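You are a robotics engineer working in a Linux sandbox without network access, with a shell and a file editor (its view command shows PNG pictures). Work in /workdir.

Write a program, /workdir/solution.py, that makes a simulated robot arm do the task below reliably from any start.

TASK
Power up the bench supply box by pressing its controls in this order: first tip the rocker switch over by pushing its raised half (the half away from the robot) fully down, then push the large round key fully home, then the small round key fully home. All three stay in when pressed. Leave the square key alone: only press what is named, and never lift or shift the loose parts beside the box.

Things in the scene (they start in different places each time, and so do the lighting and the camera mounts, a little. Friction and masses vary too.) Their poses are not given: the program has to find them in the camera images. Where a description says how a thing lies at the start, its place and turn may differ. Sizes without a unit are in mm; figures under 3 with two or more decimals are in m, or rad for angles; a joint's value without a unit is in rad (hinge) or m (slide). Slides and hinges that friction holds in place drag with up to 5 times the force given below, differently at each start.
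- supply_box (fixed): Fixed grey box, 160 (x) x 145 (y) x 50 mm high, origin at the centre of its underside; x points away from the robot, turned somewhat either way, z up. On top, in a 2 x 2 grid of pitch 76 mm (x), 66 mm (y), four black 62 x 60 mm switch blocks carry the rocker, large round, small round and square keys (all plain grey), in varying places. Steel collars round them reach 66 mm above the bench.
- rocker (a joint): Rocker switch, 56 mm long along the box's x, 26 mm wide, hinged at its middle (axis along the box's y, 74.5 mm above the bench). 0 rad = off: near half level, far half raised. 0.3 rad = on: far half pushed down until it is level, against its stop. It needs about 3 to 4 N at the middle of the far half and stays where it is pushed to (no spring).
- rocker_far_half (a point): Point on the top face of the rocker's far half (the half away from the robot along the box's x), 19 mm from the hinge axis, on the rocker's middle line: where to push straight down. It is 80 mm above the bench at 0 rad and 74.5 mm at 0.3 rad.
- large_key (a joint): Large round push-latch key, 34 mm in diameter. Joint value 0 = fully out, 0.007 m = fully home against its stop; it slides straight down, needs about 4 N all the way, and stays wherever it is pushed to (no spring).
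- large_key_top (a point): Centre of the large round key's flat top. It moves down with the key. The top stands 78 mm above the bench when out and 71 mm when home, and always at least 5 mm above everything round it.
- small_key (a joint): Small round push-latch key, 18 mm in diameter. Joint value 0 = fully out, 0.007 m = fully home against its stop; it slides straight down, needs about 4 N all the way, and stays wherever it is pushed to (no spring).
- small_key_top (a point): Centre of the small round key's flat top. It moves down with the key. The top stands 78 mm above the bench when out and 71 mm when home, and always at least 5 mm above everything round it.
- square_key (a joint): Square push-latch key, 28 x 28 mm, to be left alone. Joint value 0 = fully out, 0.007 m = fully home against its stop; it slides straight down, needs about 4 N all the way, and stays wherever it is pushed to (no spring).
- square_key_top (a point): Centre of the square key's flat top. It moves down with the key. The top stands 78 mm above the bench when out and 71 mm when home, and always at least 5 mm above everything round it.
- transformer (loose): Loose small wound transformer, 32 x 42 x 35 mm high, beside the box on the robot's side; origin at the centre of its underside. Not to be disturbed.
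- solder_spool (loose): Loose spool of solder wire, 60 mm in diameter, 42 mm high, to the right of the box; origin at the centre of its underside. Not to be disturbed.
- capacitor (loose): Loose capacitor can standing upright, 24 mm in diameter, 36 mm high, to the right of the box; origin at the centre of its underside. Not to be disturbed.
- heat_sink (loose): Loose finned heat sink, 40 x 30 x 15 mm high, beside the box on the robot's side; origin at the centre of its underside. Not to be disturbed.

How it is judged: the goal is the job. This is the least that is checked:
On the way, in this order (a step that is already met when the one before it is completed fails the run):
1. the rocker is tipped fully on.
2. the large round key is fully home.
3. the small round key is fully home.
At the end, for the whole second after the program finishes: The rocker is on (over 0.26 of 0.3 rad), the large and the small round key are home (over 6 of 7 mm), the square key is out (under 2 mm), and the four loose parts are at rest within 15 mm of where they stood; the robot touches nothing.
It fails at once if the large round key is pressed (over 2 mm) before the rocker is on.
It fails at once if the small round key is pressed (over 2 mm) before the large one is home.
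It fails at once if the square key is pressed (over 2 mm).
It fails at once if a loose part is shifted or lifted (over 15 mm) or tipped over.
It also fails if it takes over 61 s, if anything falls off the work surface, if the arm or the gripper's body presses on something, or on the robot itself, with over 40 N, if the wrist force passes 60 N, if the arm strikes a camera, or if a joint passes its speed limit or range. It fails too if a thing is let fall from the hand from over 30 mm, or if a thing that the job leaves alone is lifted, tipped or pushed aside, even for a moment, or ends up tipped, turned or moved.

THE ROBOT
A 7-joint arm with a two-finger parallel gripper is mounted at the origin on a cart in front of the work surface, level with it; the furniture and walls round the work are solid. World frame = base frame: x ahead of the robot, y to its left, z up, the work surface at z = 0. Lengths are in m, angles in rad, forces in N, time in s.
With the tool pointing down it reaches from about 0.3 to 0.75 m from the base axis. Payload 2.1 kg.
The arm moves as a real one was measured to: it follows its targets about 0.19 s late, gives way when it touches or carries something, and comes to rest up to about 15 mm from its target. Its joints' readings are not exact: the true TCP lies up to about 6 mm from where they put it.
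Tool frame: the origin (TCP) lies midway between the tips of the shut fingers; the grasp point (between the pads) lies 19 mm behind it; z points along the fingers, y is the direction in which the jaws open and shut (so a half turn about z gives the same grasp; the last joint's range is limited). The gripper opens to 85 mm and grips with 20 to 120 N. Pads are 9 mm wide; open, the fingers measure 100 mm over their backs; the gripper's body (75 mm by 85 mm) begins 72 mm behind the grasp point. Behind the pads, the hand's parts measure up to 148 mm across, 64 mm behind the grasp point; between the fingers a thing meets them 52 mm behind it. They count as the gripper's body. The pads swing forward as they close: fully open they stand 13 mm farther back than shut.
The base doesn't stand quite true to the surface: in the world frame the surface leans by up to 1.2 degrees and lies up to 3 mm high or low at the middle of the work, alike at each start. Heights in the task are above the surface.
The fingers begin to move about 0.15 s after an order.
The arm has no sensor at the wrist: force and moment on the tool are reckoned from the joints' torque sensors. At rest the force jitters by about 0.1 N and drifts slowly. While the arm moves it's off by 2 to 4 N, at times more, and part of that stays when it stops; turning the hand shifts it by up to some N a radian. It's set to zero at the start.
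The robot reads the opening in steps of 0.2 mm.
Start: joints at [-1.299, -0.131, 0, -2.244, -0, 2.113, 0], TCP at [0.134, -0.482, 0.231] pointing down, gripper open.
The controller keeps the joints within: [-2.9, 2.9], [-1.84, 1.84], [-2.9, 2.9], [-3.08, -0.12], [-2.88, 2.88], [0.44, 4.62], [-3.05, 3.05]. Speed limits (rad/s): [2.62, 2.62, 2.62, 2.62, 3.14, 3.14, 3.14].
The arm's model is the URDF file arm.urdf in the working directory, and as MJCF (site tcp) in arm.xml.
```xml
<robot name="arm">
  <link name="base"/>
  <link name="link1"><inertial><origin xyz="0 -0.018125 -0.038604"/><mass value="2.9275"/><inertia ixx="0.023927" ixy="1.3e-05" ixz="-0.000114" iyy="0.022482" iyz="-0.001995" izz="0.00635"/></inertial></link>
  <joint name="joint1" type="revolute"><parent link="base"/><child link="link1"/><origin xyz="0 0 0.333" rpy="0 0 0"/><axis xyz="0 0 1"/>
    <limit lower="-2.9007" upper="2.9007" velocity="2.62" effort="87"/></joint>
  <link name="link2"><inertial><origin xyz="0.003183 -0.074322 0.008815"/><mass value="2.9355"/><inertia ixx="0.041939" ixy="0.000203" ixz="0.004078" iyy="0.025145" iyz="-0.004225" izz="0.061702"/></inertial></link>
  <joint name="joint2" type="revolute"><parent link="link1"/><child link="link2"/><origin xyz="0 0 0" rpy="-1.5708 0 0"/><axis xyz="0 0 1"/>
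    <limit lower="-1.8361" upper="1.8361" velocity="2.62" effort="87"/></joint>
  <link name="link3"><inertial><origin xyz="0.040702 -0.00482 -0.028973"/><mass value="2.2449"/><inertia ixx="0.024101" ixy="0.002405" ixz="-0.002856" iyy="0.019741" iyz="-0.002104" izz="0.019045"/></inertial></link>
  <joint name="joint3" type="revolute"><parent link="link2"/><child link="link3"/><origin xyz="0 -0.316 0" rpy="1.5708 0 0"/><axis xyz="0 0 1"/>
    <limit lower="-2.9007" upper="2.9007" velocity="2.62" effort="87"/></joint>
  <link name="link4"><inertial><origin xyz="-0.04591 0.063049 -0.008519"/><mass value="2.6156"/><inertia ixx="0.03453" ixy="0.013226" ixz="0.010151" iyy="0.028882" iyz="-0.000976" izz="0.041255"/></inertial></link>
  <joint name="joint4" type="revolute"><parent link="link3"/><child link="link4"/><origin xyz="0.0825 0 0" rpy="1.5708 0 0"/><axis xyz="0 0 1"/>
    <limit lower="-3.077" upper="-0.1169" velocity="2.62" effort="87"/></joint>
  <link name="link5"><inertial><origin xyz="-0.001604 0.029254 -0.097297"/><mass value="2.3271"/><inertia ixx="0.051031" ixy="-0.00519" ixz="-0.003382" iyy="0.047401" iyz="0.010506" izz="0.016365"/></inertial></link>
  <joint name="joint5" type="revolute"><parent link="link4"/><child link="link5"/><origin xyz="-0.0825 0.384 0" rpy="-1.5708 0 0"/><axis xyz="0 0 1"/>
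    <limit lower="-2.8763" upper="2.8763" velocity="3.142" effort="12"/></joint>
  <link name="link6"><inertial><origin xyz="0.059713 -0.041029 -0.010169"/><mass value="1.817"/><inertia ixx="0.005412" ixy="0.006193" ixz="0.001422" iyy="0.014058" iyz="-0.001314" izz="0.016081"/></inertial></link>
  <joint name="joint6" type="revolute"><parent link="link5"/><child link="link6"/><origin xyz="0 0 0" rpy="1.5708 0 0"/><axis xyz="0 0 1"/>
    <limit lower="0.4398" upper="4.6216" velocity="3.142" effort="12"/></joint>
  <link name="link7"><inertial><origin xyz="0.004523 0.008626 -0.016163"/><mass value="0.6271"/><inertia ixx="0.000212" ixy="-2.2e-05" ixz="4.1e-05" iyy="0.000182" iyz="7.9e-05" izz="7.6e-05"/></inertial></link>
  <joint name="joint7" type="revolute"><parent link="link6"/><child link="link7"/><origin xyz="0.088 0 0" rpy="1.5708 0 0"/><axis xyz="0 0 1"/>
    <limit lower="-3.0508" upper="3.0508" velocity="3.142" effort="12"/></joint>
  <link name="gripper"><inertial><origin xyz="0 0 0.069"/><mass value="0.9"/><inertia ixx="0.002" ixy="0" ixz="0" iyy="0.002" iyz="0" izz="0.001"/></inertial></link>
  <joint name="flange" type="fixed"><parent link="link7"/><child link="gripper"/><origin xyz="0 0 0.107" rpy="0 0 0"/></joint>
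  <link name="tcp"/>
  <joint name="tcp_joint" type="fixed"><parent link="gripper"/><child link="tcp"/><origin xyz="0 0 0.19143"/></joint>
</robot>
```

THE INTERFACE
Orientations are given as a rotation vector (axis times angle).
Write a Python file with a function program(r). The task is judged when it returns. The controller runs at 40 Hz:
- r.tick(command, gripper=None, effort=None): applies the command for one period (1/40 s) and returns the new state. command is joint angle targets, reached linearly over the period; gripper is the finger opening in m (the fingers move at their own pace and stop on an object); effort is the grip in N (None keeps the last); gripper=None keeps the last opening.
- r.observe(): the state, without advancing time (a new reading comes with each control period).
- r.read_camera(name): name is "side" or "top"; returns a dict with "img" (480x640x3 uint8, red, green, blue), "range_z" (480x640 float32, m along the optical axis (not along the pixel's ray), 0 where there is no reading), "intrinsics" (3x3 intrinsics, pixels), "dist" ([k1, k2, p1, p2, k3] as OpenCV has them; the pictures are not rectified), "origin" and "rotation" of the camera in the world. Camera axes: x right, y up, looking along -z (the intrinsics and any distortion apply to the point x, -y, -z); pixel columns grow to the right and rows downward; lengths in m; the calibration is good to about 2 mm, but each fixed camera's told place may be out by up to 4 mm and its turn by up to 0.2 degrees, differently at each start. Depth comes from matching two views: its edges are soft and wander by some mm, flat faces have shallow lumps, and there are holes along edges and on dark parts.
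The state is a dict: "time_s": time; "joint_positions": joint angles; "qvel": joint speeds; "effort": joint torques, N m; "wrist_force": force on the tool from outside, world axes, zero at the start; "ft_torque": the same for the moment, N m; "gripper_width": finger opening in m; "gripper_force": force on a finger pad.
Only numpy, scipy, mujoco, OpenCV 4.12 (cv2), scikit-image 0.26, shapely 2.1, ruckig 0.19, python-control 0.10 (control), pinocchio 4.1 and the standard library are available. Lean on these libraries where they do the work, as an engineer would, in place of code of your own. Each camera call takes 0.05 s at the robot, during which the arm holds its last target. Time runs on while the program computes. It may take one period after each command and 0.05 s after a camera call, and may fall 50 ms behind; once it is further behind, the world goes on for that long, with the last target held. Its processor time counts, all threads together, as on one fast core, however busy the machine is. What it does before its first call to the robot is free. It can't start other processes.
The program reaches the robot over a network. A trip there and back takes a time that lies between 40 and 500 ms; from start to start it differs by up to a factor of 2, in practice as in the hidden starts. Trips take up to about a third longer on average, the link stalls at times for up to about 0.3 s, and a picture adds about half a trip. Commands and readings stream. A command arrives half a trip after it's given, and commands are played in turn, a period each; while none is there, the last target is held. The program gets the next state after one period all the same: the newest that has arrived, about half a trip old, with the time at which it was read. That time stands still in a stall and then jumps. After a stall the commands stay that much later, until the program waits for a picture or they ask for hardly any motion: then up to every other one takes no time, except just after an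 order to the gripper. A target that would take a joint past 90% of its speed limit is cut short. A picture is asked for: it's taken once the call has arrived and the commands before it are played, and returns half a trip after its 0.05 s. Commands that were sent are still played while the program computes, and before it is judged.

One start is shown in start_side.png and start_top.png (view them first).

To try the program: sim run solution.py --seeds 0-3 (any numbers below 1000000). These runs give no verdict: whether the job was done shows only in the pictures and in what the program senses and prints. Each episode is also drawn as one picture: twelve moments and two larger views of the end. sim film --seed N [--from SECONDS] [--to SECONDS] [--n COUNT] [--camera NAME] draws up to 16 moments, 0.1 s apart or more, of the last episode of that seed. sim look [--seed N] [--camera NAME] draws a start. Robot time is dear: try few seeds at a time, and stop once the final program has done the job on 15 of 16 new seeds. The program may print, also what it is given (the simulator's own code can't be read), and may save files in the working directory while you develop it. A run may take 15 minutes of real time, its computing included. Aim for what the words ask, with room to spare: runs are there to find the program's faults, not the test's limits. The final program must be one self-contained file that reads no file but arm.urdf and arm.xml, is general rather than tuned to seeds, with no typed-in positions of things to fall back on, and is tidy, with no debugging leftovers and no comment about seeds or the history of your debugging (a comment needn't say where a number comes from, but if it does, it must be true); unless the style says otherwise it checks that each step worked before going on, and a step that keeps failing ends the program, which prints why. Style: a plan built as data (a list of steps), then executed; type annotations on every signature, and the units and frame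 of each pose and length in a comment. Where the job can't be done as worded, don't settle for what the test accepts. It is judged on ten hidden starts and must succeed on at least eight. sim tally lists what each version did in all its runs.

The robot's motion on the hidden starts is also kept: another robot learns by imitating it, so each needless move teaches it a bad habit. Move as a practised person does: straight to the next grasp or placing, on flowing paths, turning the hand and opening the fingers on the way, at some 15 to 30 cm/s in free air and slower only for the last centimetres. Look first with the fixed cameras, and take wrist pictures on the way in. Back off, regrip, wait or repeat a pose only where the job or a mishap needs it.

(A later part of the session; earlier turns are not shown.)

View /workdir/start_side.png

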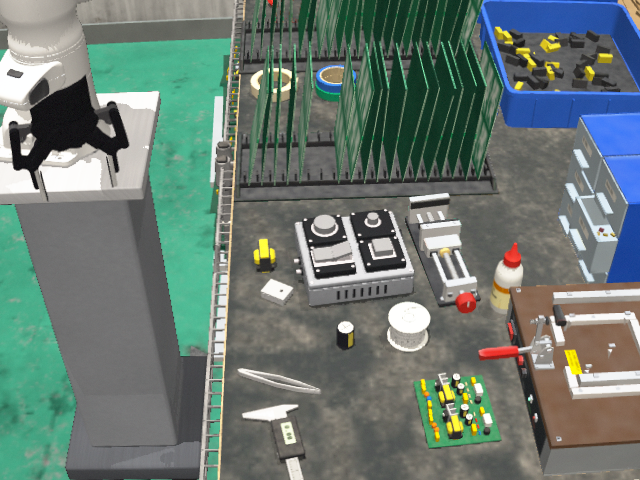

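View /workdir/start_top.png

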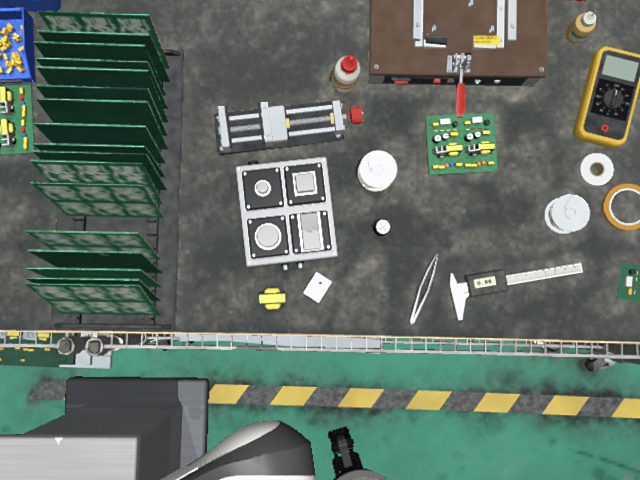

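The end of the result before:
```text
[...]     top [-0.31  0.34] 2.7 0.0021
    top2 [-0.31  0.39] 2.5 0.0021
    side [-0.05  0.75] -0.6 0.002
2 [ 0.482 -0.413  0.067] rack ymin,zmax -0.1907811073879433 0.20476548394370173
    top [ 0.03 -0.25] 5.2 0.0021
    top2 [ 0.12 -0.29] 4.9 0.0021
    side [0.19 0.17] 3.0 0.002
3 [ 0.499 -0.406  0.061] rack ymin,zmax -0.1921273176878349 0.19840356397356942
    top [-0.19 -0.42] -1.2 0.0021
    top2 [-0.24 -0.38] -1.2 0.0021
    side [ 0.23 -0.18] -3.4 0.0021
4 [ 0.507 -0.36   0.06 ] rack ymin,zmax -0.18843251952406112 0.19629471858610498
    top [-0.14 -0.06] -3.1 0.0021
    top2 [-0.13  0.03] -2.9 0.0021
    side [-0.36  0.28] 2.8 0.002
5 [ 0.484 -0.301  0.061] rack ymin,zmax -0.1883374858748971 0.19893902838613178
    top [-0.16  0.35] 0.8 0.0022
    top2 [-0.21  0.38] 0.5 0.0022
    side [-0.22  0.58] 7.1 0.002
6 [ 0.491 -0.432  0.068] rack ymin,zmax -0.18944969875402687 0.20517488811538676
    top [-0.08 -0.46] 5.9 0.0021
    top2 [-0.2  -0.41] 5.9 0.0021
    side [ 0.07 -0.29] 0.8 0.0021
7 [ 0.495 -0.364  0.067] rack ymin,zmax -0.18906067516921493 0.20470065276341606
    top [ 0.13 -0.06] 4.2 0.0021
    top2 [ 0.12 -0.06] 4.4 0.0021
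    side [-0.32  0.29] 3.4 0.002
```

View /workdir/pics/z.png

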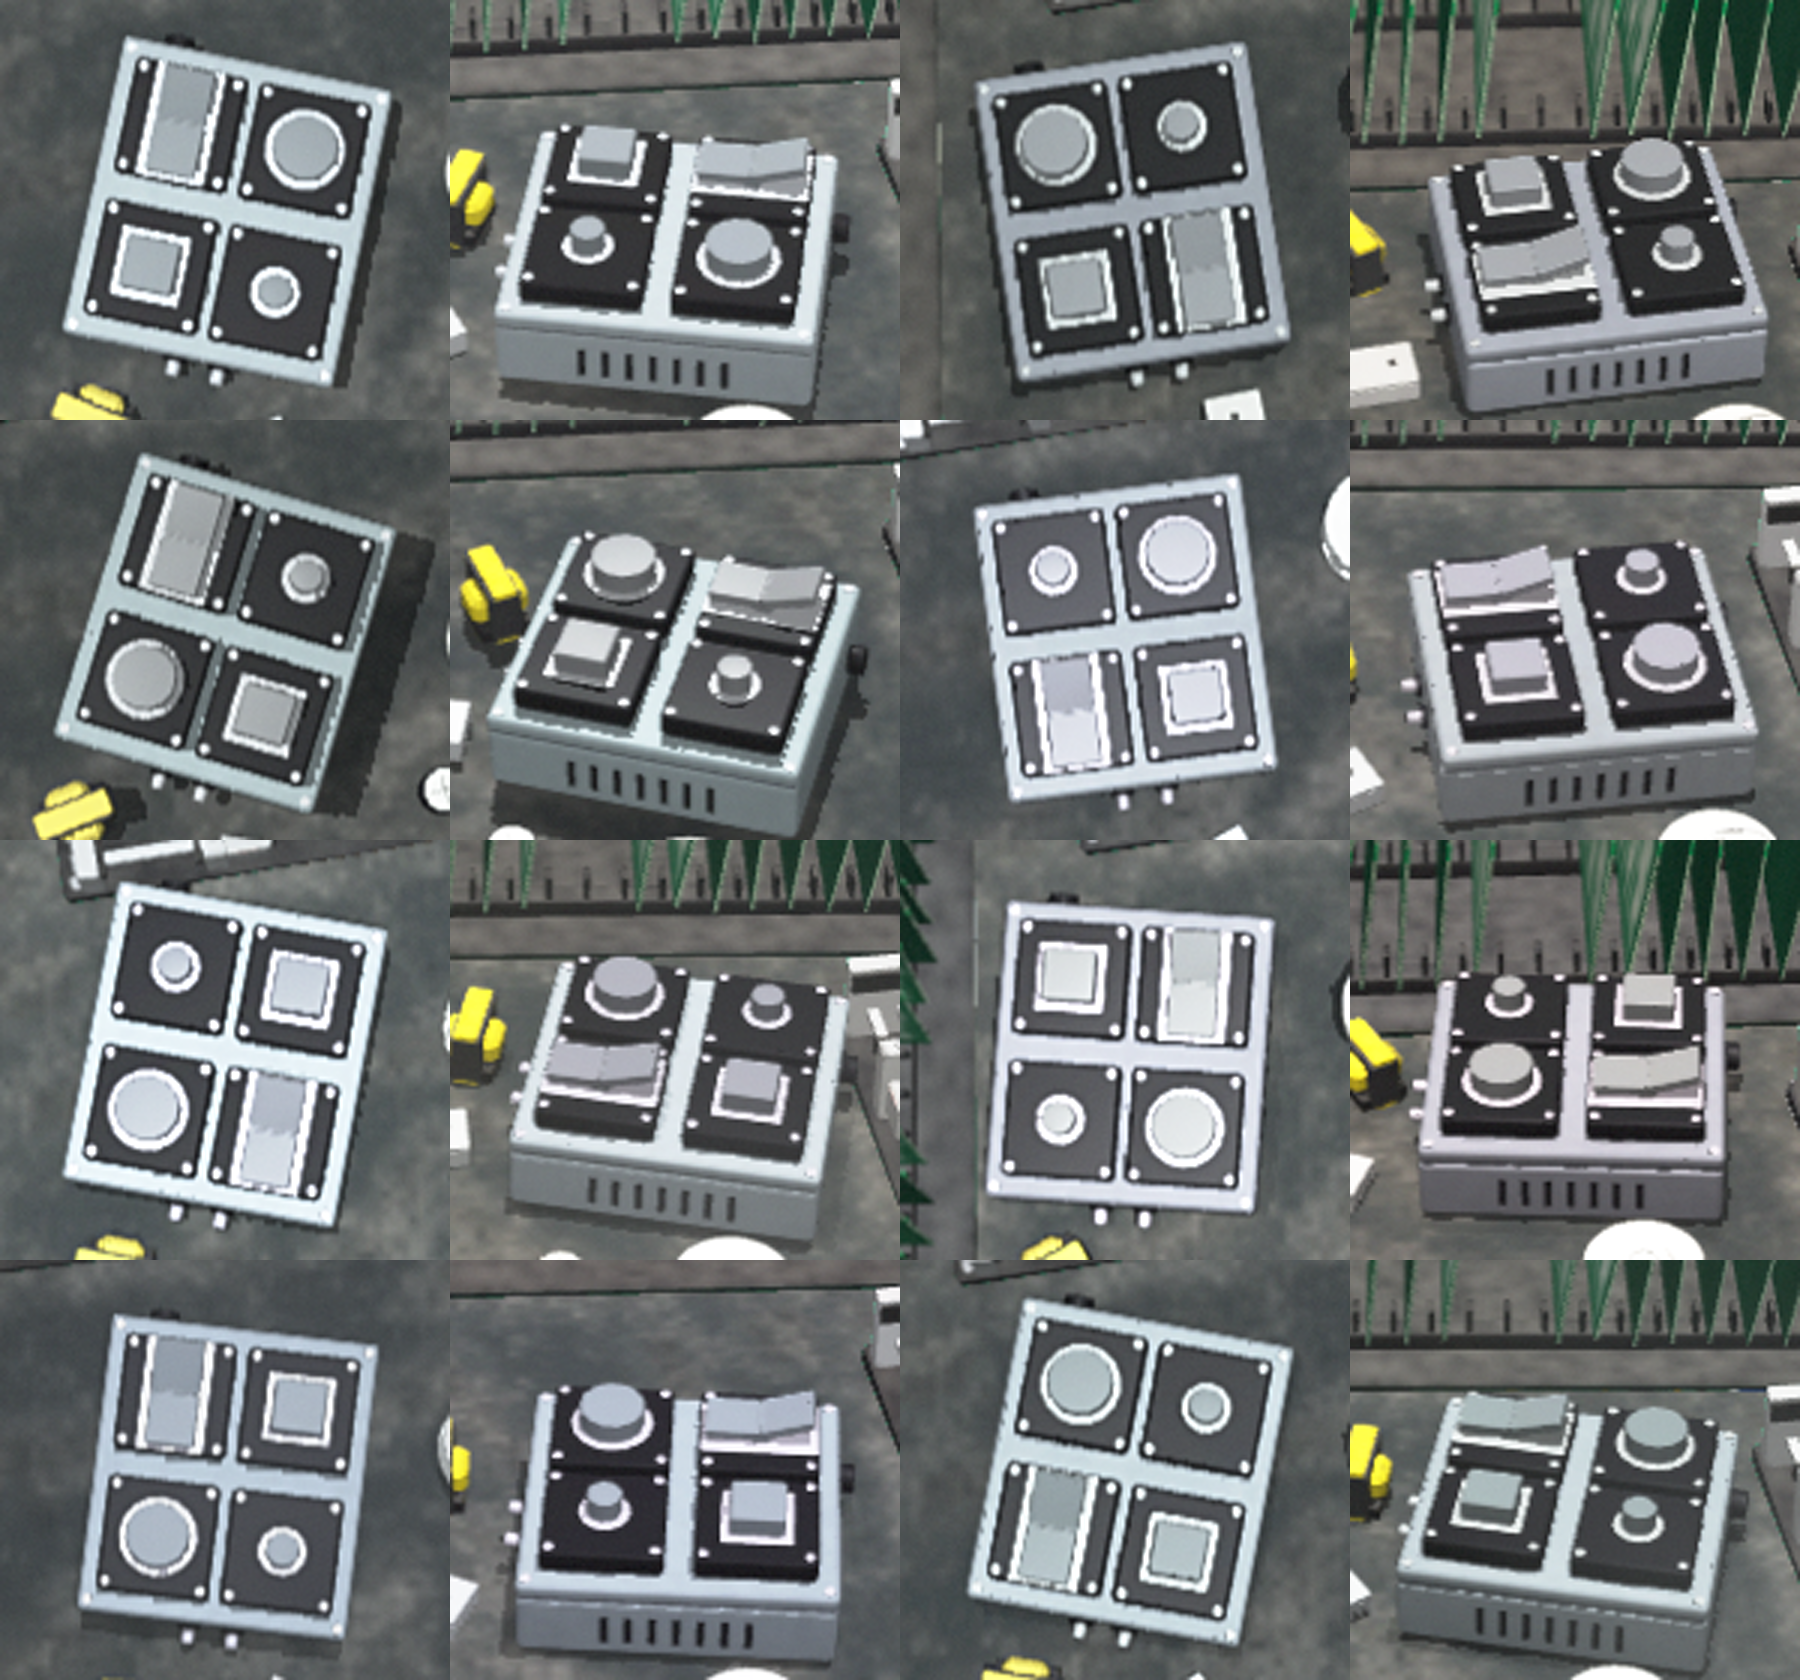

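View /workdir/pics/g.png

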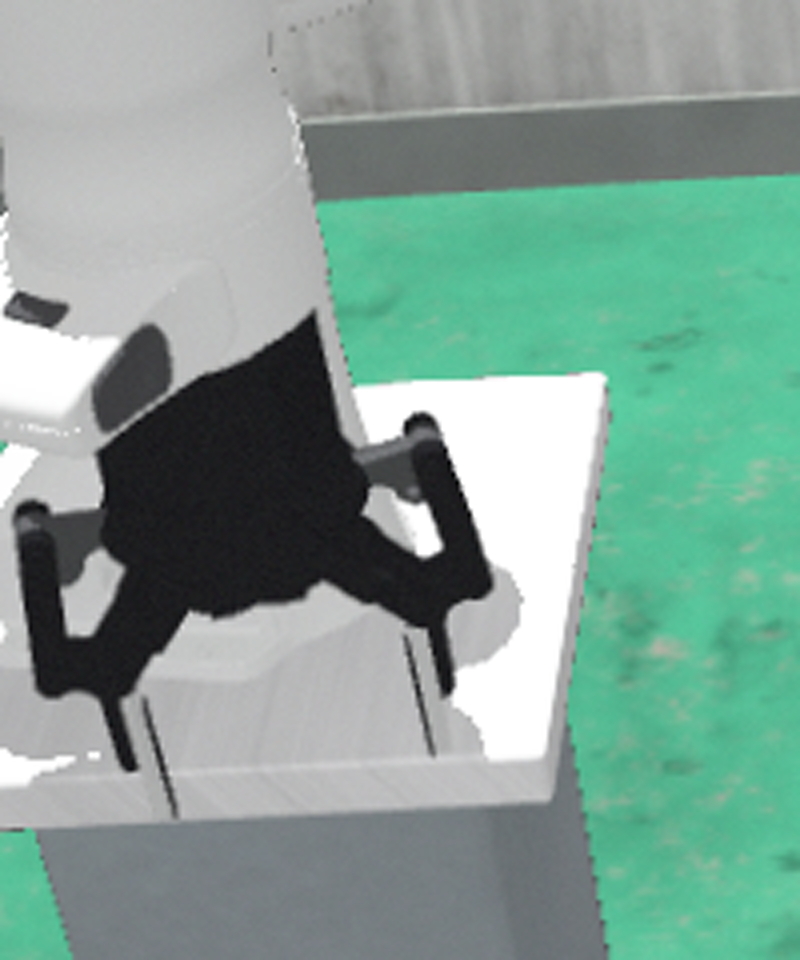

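```bash
cd /workdir; cat > p1.py <<'E'
"""Power up the bench supply: press the rocker, the large round key, the small round key.

The two fixed cameras locate the box and tell its controls apart. The shut fingertips
then push each control to its stop, which is checked by force and travel.

Units are m, rad, N and s. Frames:
  world  the robot's base: x ahead, y left, z up.
  box    origin at the centre of the box's underside, x away from the robot, z up.
  tool   origin (TCP) between the shut fingertips, z along the fingers, y along the jaws' travel.
"""
from __future__ import annotations

import itertools
from dataclasses import dataclass, replace
from typing import Any

import cv2
import mujoco
import numpy as np
from scipy.interpolate import BPoly
from scipy.optimize import linear_sum_assignment
from scipy.spatial.transform import Rotation

Array = np.ndarray
cv2.setNumThreads(1)


class StepFailed(Exception):
    """A step could not be done; the message says why."""


# ---------------------------------------------------------------- the box's shape

def rectangle(length: float, width: float) -> Array:
    """Outline (m, box x and y) of a rectangle about its own centre."""
    return np.array([[1, 1], [-1, 1], [-1, -1], [1, -1]]) * [length / 2, width / 2]


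def circle(diameter: float) -> Array:
    """Outline (m, box x and y) of a circle about its own centre."""
    angles = np.linspace(0, 2 * np.pi, 24, endpoint=False)
    return diameter / 2 * np.c_[np.cos(angles), np.sin(angles)]


def prism(outline: Array, bottom: float, top: float) -> Array:
    """Corners (m, box axes) of an outline drawn up between two heights (m, box z)."""
    return np.vstack([np.c_[outline, np.full(len(outline), z)] for z in (bottom, top)])


BOX_SIZE = (0.160, 0.145)  # m, box x and y
DECK_Z, BLOCK_Z, COLLAR_Z, KEY_Z = 0.050, 0.064, 0.066, 0.078  # m, box z of the top faces
# Middles of the four switch blocks: m, box frame.
CELLS = np.array([[x, y, 0.0] for x in (-0.038, 0.038) for y in (-0.033, 0.033)])
# Convex solids: m, box axes. BLOCK and CONTROLS (collar, moving part) are about a cell's middle.
BODY = prism(rectangle(*BOX_SIZE), 0.0, DECK_Z)
BLOCK = prism(rectangle(0.062, 0.060), DECK_Z, BLOCK_Z)
CONTROLS = {
    name: (prism(collar, BLOCK_Z, COLLAR_Z), prism(part, COLLAR_Z, KEY_Z))
    for name, collar, part in (
        ("rocker", rectangle(0.060, 0.036), rectangle(0.056, 0.026)),
        ("large key", circle(0.042), circle(0.034)),
        ("small key", circle(0.026), circle(0.018)),
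        ("square key", rectangle(0.036, 0.036), rectangle(0.028, 0.028)),
    )
}


@dataclass(frozen=True)
class Box:
    origin: Array  # m, world
    yaw: float  # rad, about world z
    layout: tuple[str, ...] = ("small key",) * 4  # control in each of CELLS; the smallest until known

    def to_world(self, points: Array) -> Array:
        """Points in m, from the box frame to the world."""
        cos, sin = np.cos(self.yaw), np.sin(self.yaw)
        return points @ np.array([[cos, sin, 0], [-sin, cos, 0], [0, 0, 1]]) + self.origin


# ---------------------------------------------------------------- finding the box

PATCH_PIXEL = 0.001  # m per pixel of a patch: the level plane at BLOCK_Z, centred on the box
PATCH_SIZE = np.array([150, 136])  # pixels: columns along box x, rows along box y
PATCH_MIDDLE = (PATCH_SIZE - 1) / 2
MIN_LIKENESS = 0.6  # least correlation between a picture and the drawn box
MAX_DISAGREEMENT = 0.02  # m, between the two cameras' places for the box


class View:
    """One picture from a fixed camera."""

    STRIDE = 3  # pixels between the depth readings that are used

    def __init__(self, shot: dict[str, Any]) -> None:
        self.grey = cv2.cvtColor(shot["img"], cv2.COLOR_RGB2GRAY).astype(np.float32)
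        self.intrinsics, self.dist = np.asarray(shot["intrinsics"]), np.asarray(shot["dist"])
        self.origin = np.asarray(shot["origin"])  # m, world
        self.axes = Rotation.from_rotvec(shot["rotation"]).as_matrix() * [1, -1, -1]  # OpenCV's, in the world
        depth = shot["range_z"][::self.STRIDE, ::self.STRIDE]
        pixels = np.dstack(np.indices(depth.shape)[::-1]) * float(self.STRIDE)
        rays = cv2.undistortPoints(pixels.reshape(-1, 1, 2), self.intrinsics, self.dist)
        rays = np.dstack([rays.reshape(pixels.shape), np.ones(depth.shape)])
        depth = np.where(depth > 0, depth, np.nan)
        self.cloud = rays * depth[..., None] @ self.axes.T + self.origin  # m, world; NaN in holes

    def bench_height(self, place: Array) -> float:
        """Height of the bench (m, world z) at a place (m, world x and y)."""
        points = self.cloud.reshape(-1, 3)
        points = points[np.linalg.norm(points[:, :2] - place, axis=1) < 0.25]
        terms = np.c_[points[:, :2] - place, np.ones(len(points))]
        plane = np.zeros(3)
        for band in (0.02, 0.01, 0.006, 0.004, 0.004):  # m, either side of the plane
            near = np.abs(terms @ plane - points[:, 2]) < band
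            plane = np.linalg.lstsq(terms[near], points[near, 2], rcond=None)[0]
        return float(plane[2])

    def patch(self, box: Box) -> Array:
        """The picture, resampled on the box's patch."""
        corner, across, down = box.to_world(np.c_[
            (np.array([[0, 0], [1, 0], [0, 1]]) - PATCH_MIDDLE) * PATCH_PIXEL, [BLOCK_Z] * 3])
        to_camera = self.axes.T @ np.c_[across - corner, down - corner, corner - self.origin]
        maps = cv2.initUndistortRectifyMap(self.intrinsics, self.dist, np.linalg.inv(to_camera),
                                           np.eye(3), PATCH_SIZE.tolist(), cv2.CV_32FC1)
        return cv2.remap(self.grey, *maps, cv2.INTER_LINEAR)

    def drawing(self, box: Box) -> Array:
        """The patch as it should look: light controls on black blocks on a light body."""
        fine, fraction_bits = 4, 4
        solids = [(BODY, 200)] + [(BLOCK + cell, 40) for cell in CELLS]
        for cell, name in zip(CELLS, box.layout):
            collar, part = CONTROLS[name]
            solids += [(collar + cell, 220), (part + cell, 170)]
        canvas = np.full(PATCH_SIZE[::-1] * fine, 80, np.uint8)
        eye = Rotation.from_euler("z", -box.yaw).apply(self.origin - box.origin)  # m, box
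        for corners, shade in solids:
            rays = corners - eye
            seen = eye[:2] + rays[:, :2] * (BLOCK_Z - eye[2]) / rays[:, 2:]  # m, box x and y
            pixels = (seen / PATCH_PIXEL + PATCH_MIDDLE + 0.5) * fine - 0.5
            hull = cv2.convexHull(np.rint(pixels * 2 ** fraction_bits).astype(np.int32))
            cv2.fillConvexPoly(canvas, hull, shade, shift=fraction_bits)
        return cv2.resize(canvas, PATCH_SIZE.tolist(), interpolation=cv2.INTER_AREA).astype(np.float32)


def rough_box(view: View) -> Box:
    """The raised region of the depth picture that is nearest to the box in size."""
    height = view.cloud[..., 2]  # m, world z
    raised = (height > DECK_Z - 0.012) & (height < KEY_Z + 0.015)
    mask = cv2.medianBlur(raised.astype(np.uint8), 3)
    mask = cv2.morphologyEx(mask, cv2.MORPH_OPEN, cv2.getStructuringElement(cv2.MORPH_ELLIPSE, (15, 15)))
    count, labels = cv2.connectedComponents(mask)
    outlines = [cv2.minAreaRect(view.cloud[(labels == label) & raised, :2].astype(np.float32))
                for label in range(1, count)]
    if not outlines:
        raise StepFailed("nothing as high and as wide as the box is in view")
    middle, _, degrees = min(outlines, key=lambda found: np.abs(np.sort(found[1]) - np.sort(BOX_SIZE)).sum())
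    return Box(np.array([*middle, 0.0]), np.radians((degrees + 45) % 90 - 45))


def align(view: View, box: Box) -> tuple[Box, float]:
    """Stand the box on the bench and move it until its drawing fits; also gives the correlation."""
    box = replace(box, origin=np.r_[box.origin[:2], view.bench_height(box.origin[:2])])
    until = (cv2.TERM_CRITERIA_COUNT | cv2.TERM_CRITERIA_EPS, 25, 1e-4)
    for blur in (21, 5):  # pixels
        try:
            likeness, warp = cv2.findTransformECC(view.drawing(box), view.patch(box), np.eye(2, 3, dtype=np.float32),
                                                  cv2.MOTION_EUCLIDEAN, until, None, blur)
        except cv2.error as error:
            raise StepFailed("the box's drawing cannot be fitted to the picture") from error
        shift = (warp @ np.r_[PATCH_MIDDLE, 1] - PATCH_MIDDLE) * PATCH_PIXEL  # m, box x and y
        box = replace(box, origin=box.to_world(np.r_[shift, 0]), yaw=box.yaw + float(np.arcsin(warp[1, 0])))
    return box, likeness


def name_controls(view: View, box: Box) -> Box:
    """Give each cell the control whose drawing fits it best, using each control once."""
    names, patch = list(CONTROLS), view.patch(box).ravel()
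    likeness = np.zeros((len(CELLS), len(names)))
    for cell, control in np.ndindex(likeness.shape):
        layout = box.layout[:cell] + (names[control],) + box.layout[cell + 1:]
        likeness[cell, control] = np.corrcoef(patch, view.drawing(replace(box, layout=layout)).ravel())[0, 1]
    return replace(box, layout=tuple(names[i] for i in linear_sum_assignment(likeness, maximize=True)[1]))


def locate_box(top: View, side: View) -> Box:
    """The box's pose and layout; its place is the mean of what the two cameras say."""
    box = rough_box(top)
    for _ in range(2):
        box = name_controls(top, align(top, box)[0])
    from_top, top_likeness = align(top, box)
    from_side, side_likeness = align(side, from_top)
    if min(top_likeness, side_likeness) < MIN_LIKENESS:
        raise StepFailed(f"no good likeness of the box (top {top_likeness:.2f}, side {side_likeness:.2f})")
    if np.linalg.norm(from_top.origin - from_side.origin) > MAX_DISAGREEMENT:
        raise StepFailed("the cameras disagree about where the box is")
    return replace(from_top, origin=(from_top.origin + from_side.origin) / 2)

E
cat > t1.py <<'E'
from p1 import *
import pickle,time,glob
rows=[]
for f in sorted(glob.glob('data/s*.pkl')):
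    d=pickle.load(open(f,'rb'));t=time.process_time()
    T,S=View(d['top']),View(d['side']);b=locate_box(T,S);t=time.process_time()-t
    r=rough_box(T);a,la=align(T,b);c,lc=align(S,b)
    sc=sorted([np.corrcoef(T.patch(a).ravel(),T.drawing(replace(a,layout=l)).ravel())[0,1] for l in itertools.permutations(CONTROLS)])
    print(f,round(t,2),b.origin.round(4),round(b.yaw,3),b.layout,'\n   rough',((r.origin-a.origin)*1e3).round(1),round(r.yaw-a.yaw,3),'side-top',((c.origin-a.origin)*1e3).round(1),round(c.yaw-a.yaw,3),round(la,2),round(lc,2),np.round(sc[-2:],3))
    rows.append(np.vstack([T.patch(a),T.drawing(a),S.patch(c),S.drawing(c)]))
cv2.imwrite('pics/fit.png',cv2.resize(np.hstack(rows),None,fx=1.5,fy=1.5))
E
python t1.py
```

View /workdir/pics/fit.png

```text
data/s0.pkl 0.06 [ 0.4802 -0.3863  0.002 ] -0.202 ('small key', 'square key', 'large key', 'rocker') 
   rough [ 2.   0.  -3.7] 0.015 side-top [-4.   2.4 -3.4] 0.002 0.94 0.89 [0.855 0.91 ]
data/s1.pkl 0.06 [ 0.4901 -0.3179  0.0009] 0.133 ('rocker', 'square key', 'small key', 'large key') 
   rough [-0.6  1.4 -2.4] -0.051 side-top [ 5.4 -6.  -3.2] -0.003 0.93 0.9 [0.844 0.899]
data/s2.pkl 0.06 [ 0.4825 -0.4112  0.0039] -0.324 ('square key', 'large key', 'small key', 'rocker') 
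   rough [ 0.2 -1.5 -5. ] 0.004 side-top [-1.1  2.9 -2.2] 0.008 0.86 0.77 [0.792 0.843]
data/s3.pkl 0.06 [ 0.4998 -0.4017 -0.0027] 0.115 ('square key', 'rocker', 'large key', 'small key') 
   rough [3.5 0.8 1.4] -0.008 side-top [ 2.2  4.8 -2.5] -0.003 0.94 0.88 [0.855 0.908]
data/s4.pkl 0.05 [ 5.097e-01 -3.602e-01 -2.000e-04] -0.214 ('rocker', 'large key', 'square key', 'small key') 
   rough [ 0.8 -2.   3.2] -0.031 side-top [ 1.9 -4.5  5.9] 0.003 0.95 0.87 [0.866 0.919]
data/s5.pkl 0.06 [ 0.4828 -0.3034  0.0038] -0.083 ('large key', 'small key', 'rocker', 'square key') 
   rough [ 2.9  1.4 -0.7] -0.025 side-top [-1.4 -3.9  6.1] 0.005 0.94 0.87 [0.861 0.916]
data/s6.pkl 0.06 [ 0.4931 -0.4294  0.003 ] -0.097 ('small key', 'large key', 'square key', 'rocker') 
   rough [ 4.3 -0.5 -5.6] 0.045 side-top [ 3.8  6.  -5.4] -0.004 0.94 0.91 [0.855 0.912]
data/s7.pkl 0.06 [ 0.4953 -0.3654  0.0037] -0.201 ('square key', 'rocker', 'small key', 'large key') 
   rough [ 1.5  0.9 -4. ] -0.002 side-top [-3.6 -1.8 -0.8] 0.0 0.94 0.85 [0.854 0.91 ]
[ WARN:0@1.136] global loadsave.cpp:1063 imwrite_ Unsupported depth image for selected encoder is fallbacked to CV_8U.
```

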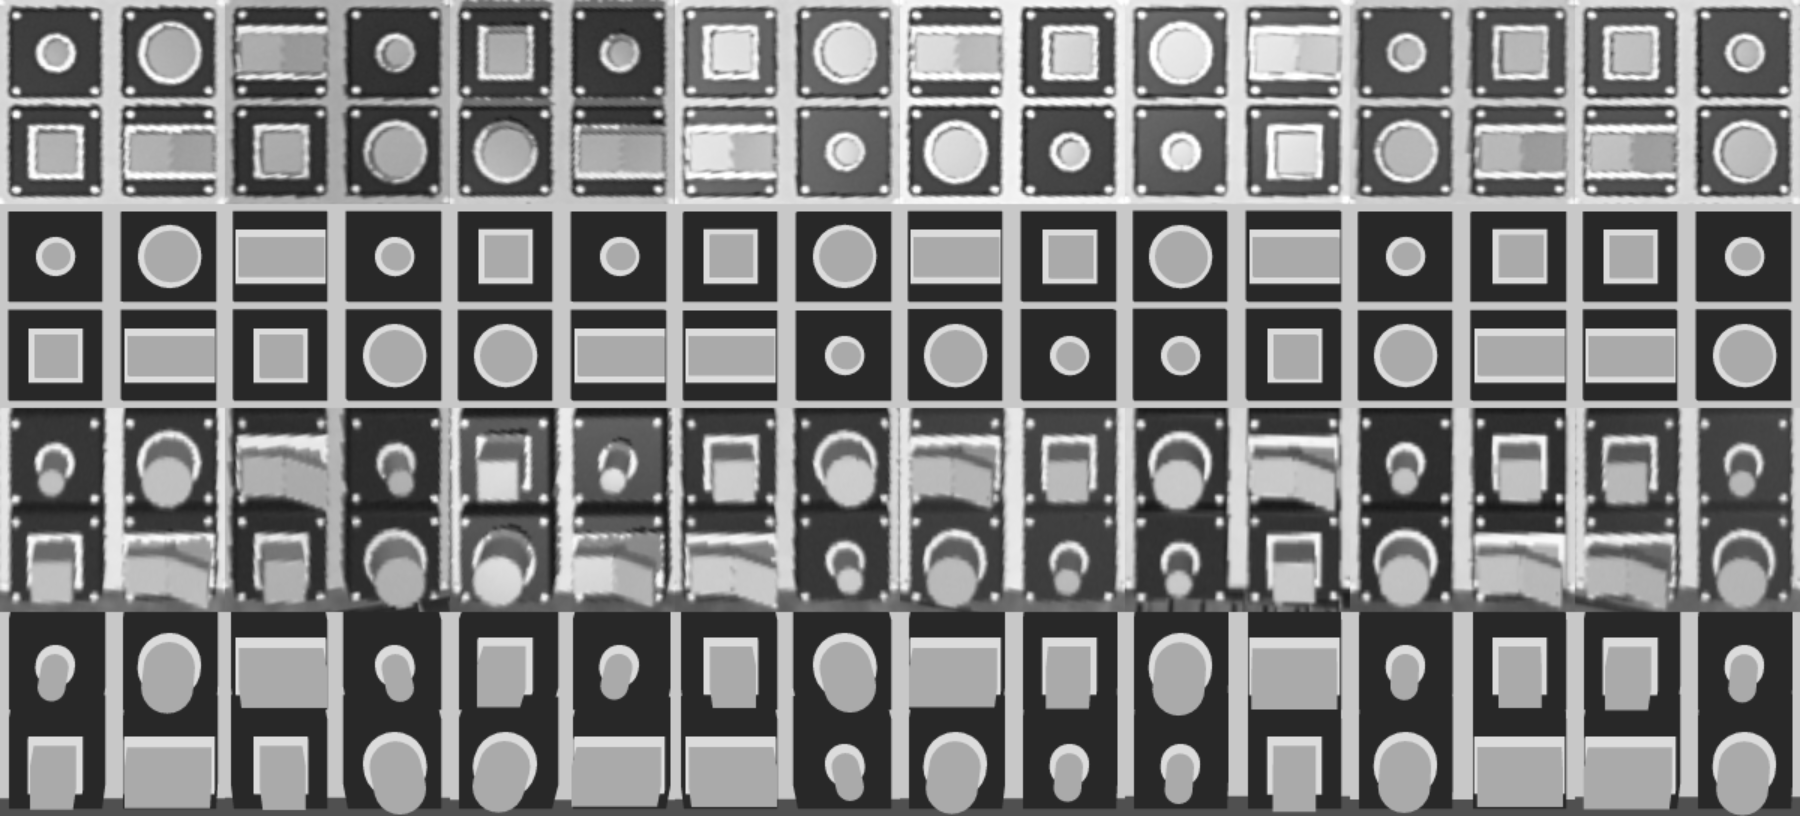

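```bash
cd /workdir; cat p1.py > ex.py; cat >> ex.py <<'E'
import pickle
M=mujoco.MjModel.from_xml_path('arm.xml');D=mujoco.MjData(M)
def fk(q):
    D.qpos[:]=q;mujoco.mj_kinematics(M,D);mujoco.mj_comPos(M,D);J=np.zeros((6,7));mujoco.mj_jacSite(M,D,J[:3],J[3:],0)
    return D.site_xpos[0].copy(),Rotation.from_matrix(D.site_xmat[0].reshape(3,3)),J
def ik(q,p,R):
    for _ in range(3):
        a,b,J=fk(q);q=q+np.linalg.pinv(J)@np.r_[p-a,(R*b.inv()).as_rotvec()]
    return q
def program(r):
    top=r.read_camera('top');side=r.read_camera('side');box=locate_box(View(top),View(side))
    s=r.observe();q=s['joint_positions'].copy();p,R0,_=fk(q);L=[];pics=[side]
    R1=Rotation.from_euler('z',box.yaw-np.pi/2)*Rotation.from_euler('x',np.pi);dr=(R1*R0.inv()).as_rotvec();print(dr)
    def go(p,R=R1):
        nonlocal q,s
        q=ik(q,p,R);s=r.tick(q,0.,120);x=fk(s['joint_positions'])[0];L.append(dict(s,qc=q,pc=p.copy(),p=x));return x
    off=np.zeros(3)
    for name,T in(('rocker',2.2),('large key',1.)):
        g=box.to_world(CELLS[box.layout.index(name)]+[.019*(name=='rocker'),0,.105]);print(g)
        for u in np.linspace(0,1,int(T*40)):
            u=u**3*(10-15*u+6*u*u);go(p+(g-p)*u+off,Rotation.from_rotvec(dr*u)*R0 if name=='rocker' else R1)
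        for i in range(40):x=go(g+off)
        for i in range(80):x=go(g+off);off+=(g-x)*1.2/40
        f0=s['wrist_force'][2];p=g.copy()
        while s['wrist_force'][2]-f0<25 and p[2]>g[2]-.08:p[2]-=.015/40;go(p+off)
        for i in range(20):go(p+off)
        pics.append(r.read_camera('side'))
        for u in np.linspace(0,1,30):go(p+(g-p)*u*u*(3-2*u)+off)
        p=g
    pickle.dump((L,pics,box.origin,box.yaw),open('data/ex.pkl','wb'))
E
sim run ex.py --seeds 0; cat > pl.py <<'E'
import pickle,numpy as np,matplotlib.pyplot as plt
L=pickle.load(open('data/ex.pkl','rb'))[0];g=lambda k:np.array([l[k] for l in L])
f,a=plt.subplots(6,1,figsize=(18,16));t=np.arange(len(L))/40
for i in range(3):a[i].plot(t[70:],g('pc')[70:,i]*1e3,t[70:],g('p')[70:,i]*1e3)
a[3].plot(t,g('wrist_force'));a[4].plot(t,g('qc')-g('joint_positions'));a[4].set_ylim(-.05,.05);a[4].legend(list('1234567'));a[5].plot(t,g('time_s')-t)
for x in a:x.grid();x.set_xlim(0,t[-1])
plt.tight_layout();plt.savefig('pics/p.png')
E
python pl.py
```

```text
seed 0: ran (24.55 s)
  peaks (forces smoothed over 0.04 s; joint_speed as a share of its limit): {'wrist_N': 27.61, 'joint_speed': 0.36}
  printed:
    [ 1.83676474e-03  7.08511356e-05 -4.73627323e-01]
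    [ 0.54261433 -0.36534769  0.10695924]
    [ 0.51077005 -0.42619949  0.10695924]
seed 0 drawn, picture: /workdir/pics/film_9_0.png
1 run
```

View /workdir/pics/p.png

View /workdir/pics/film_9_0.png

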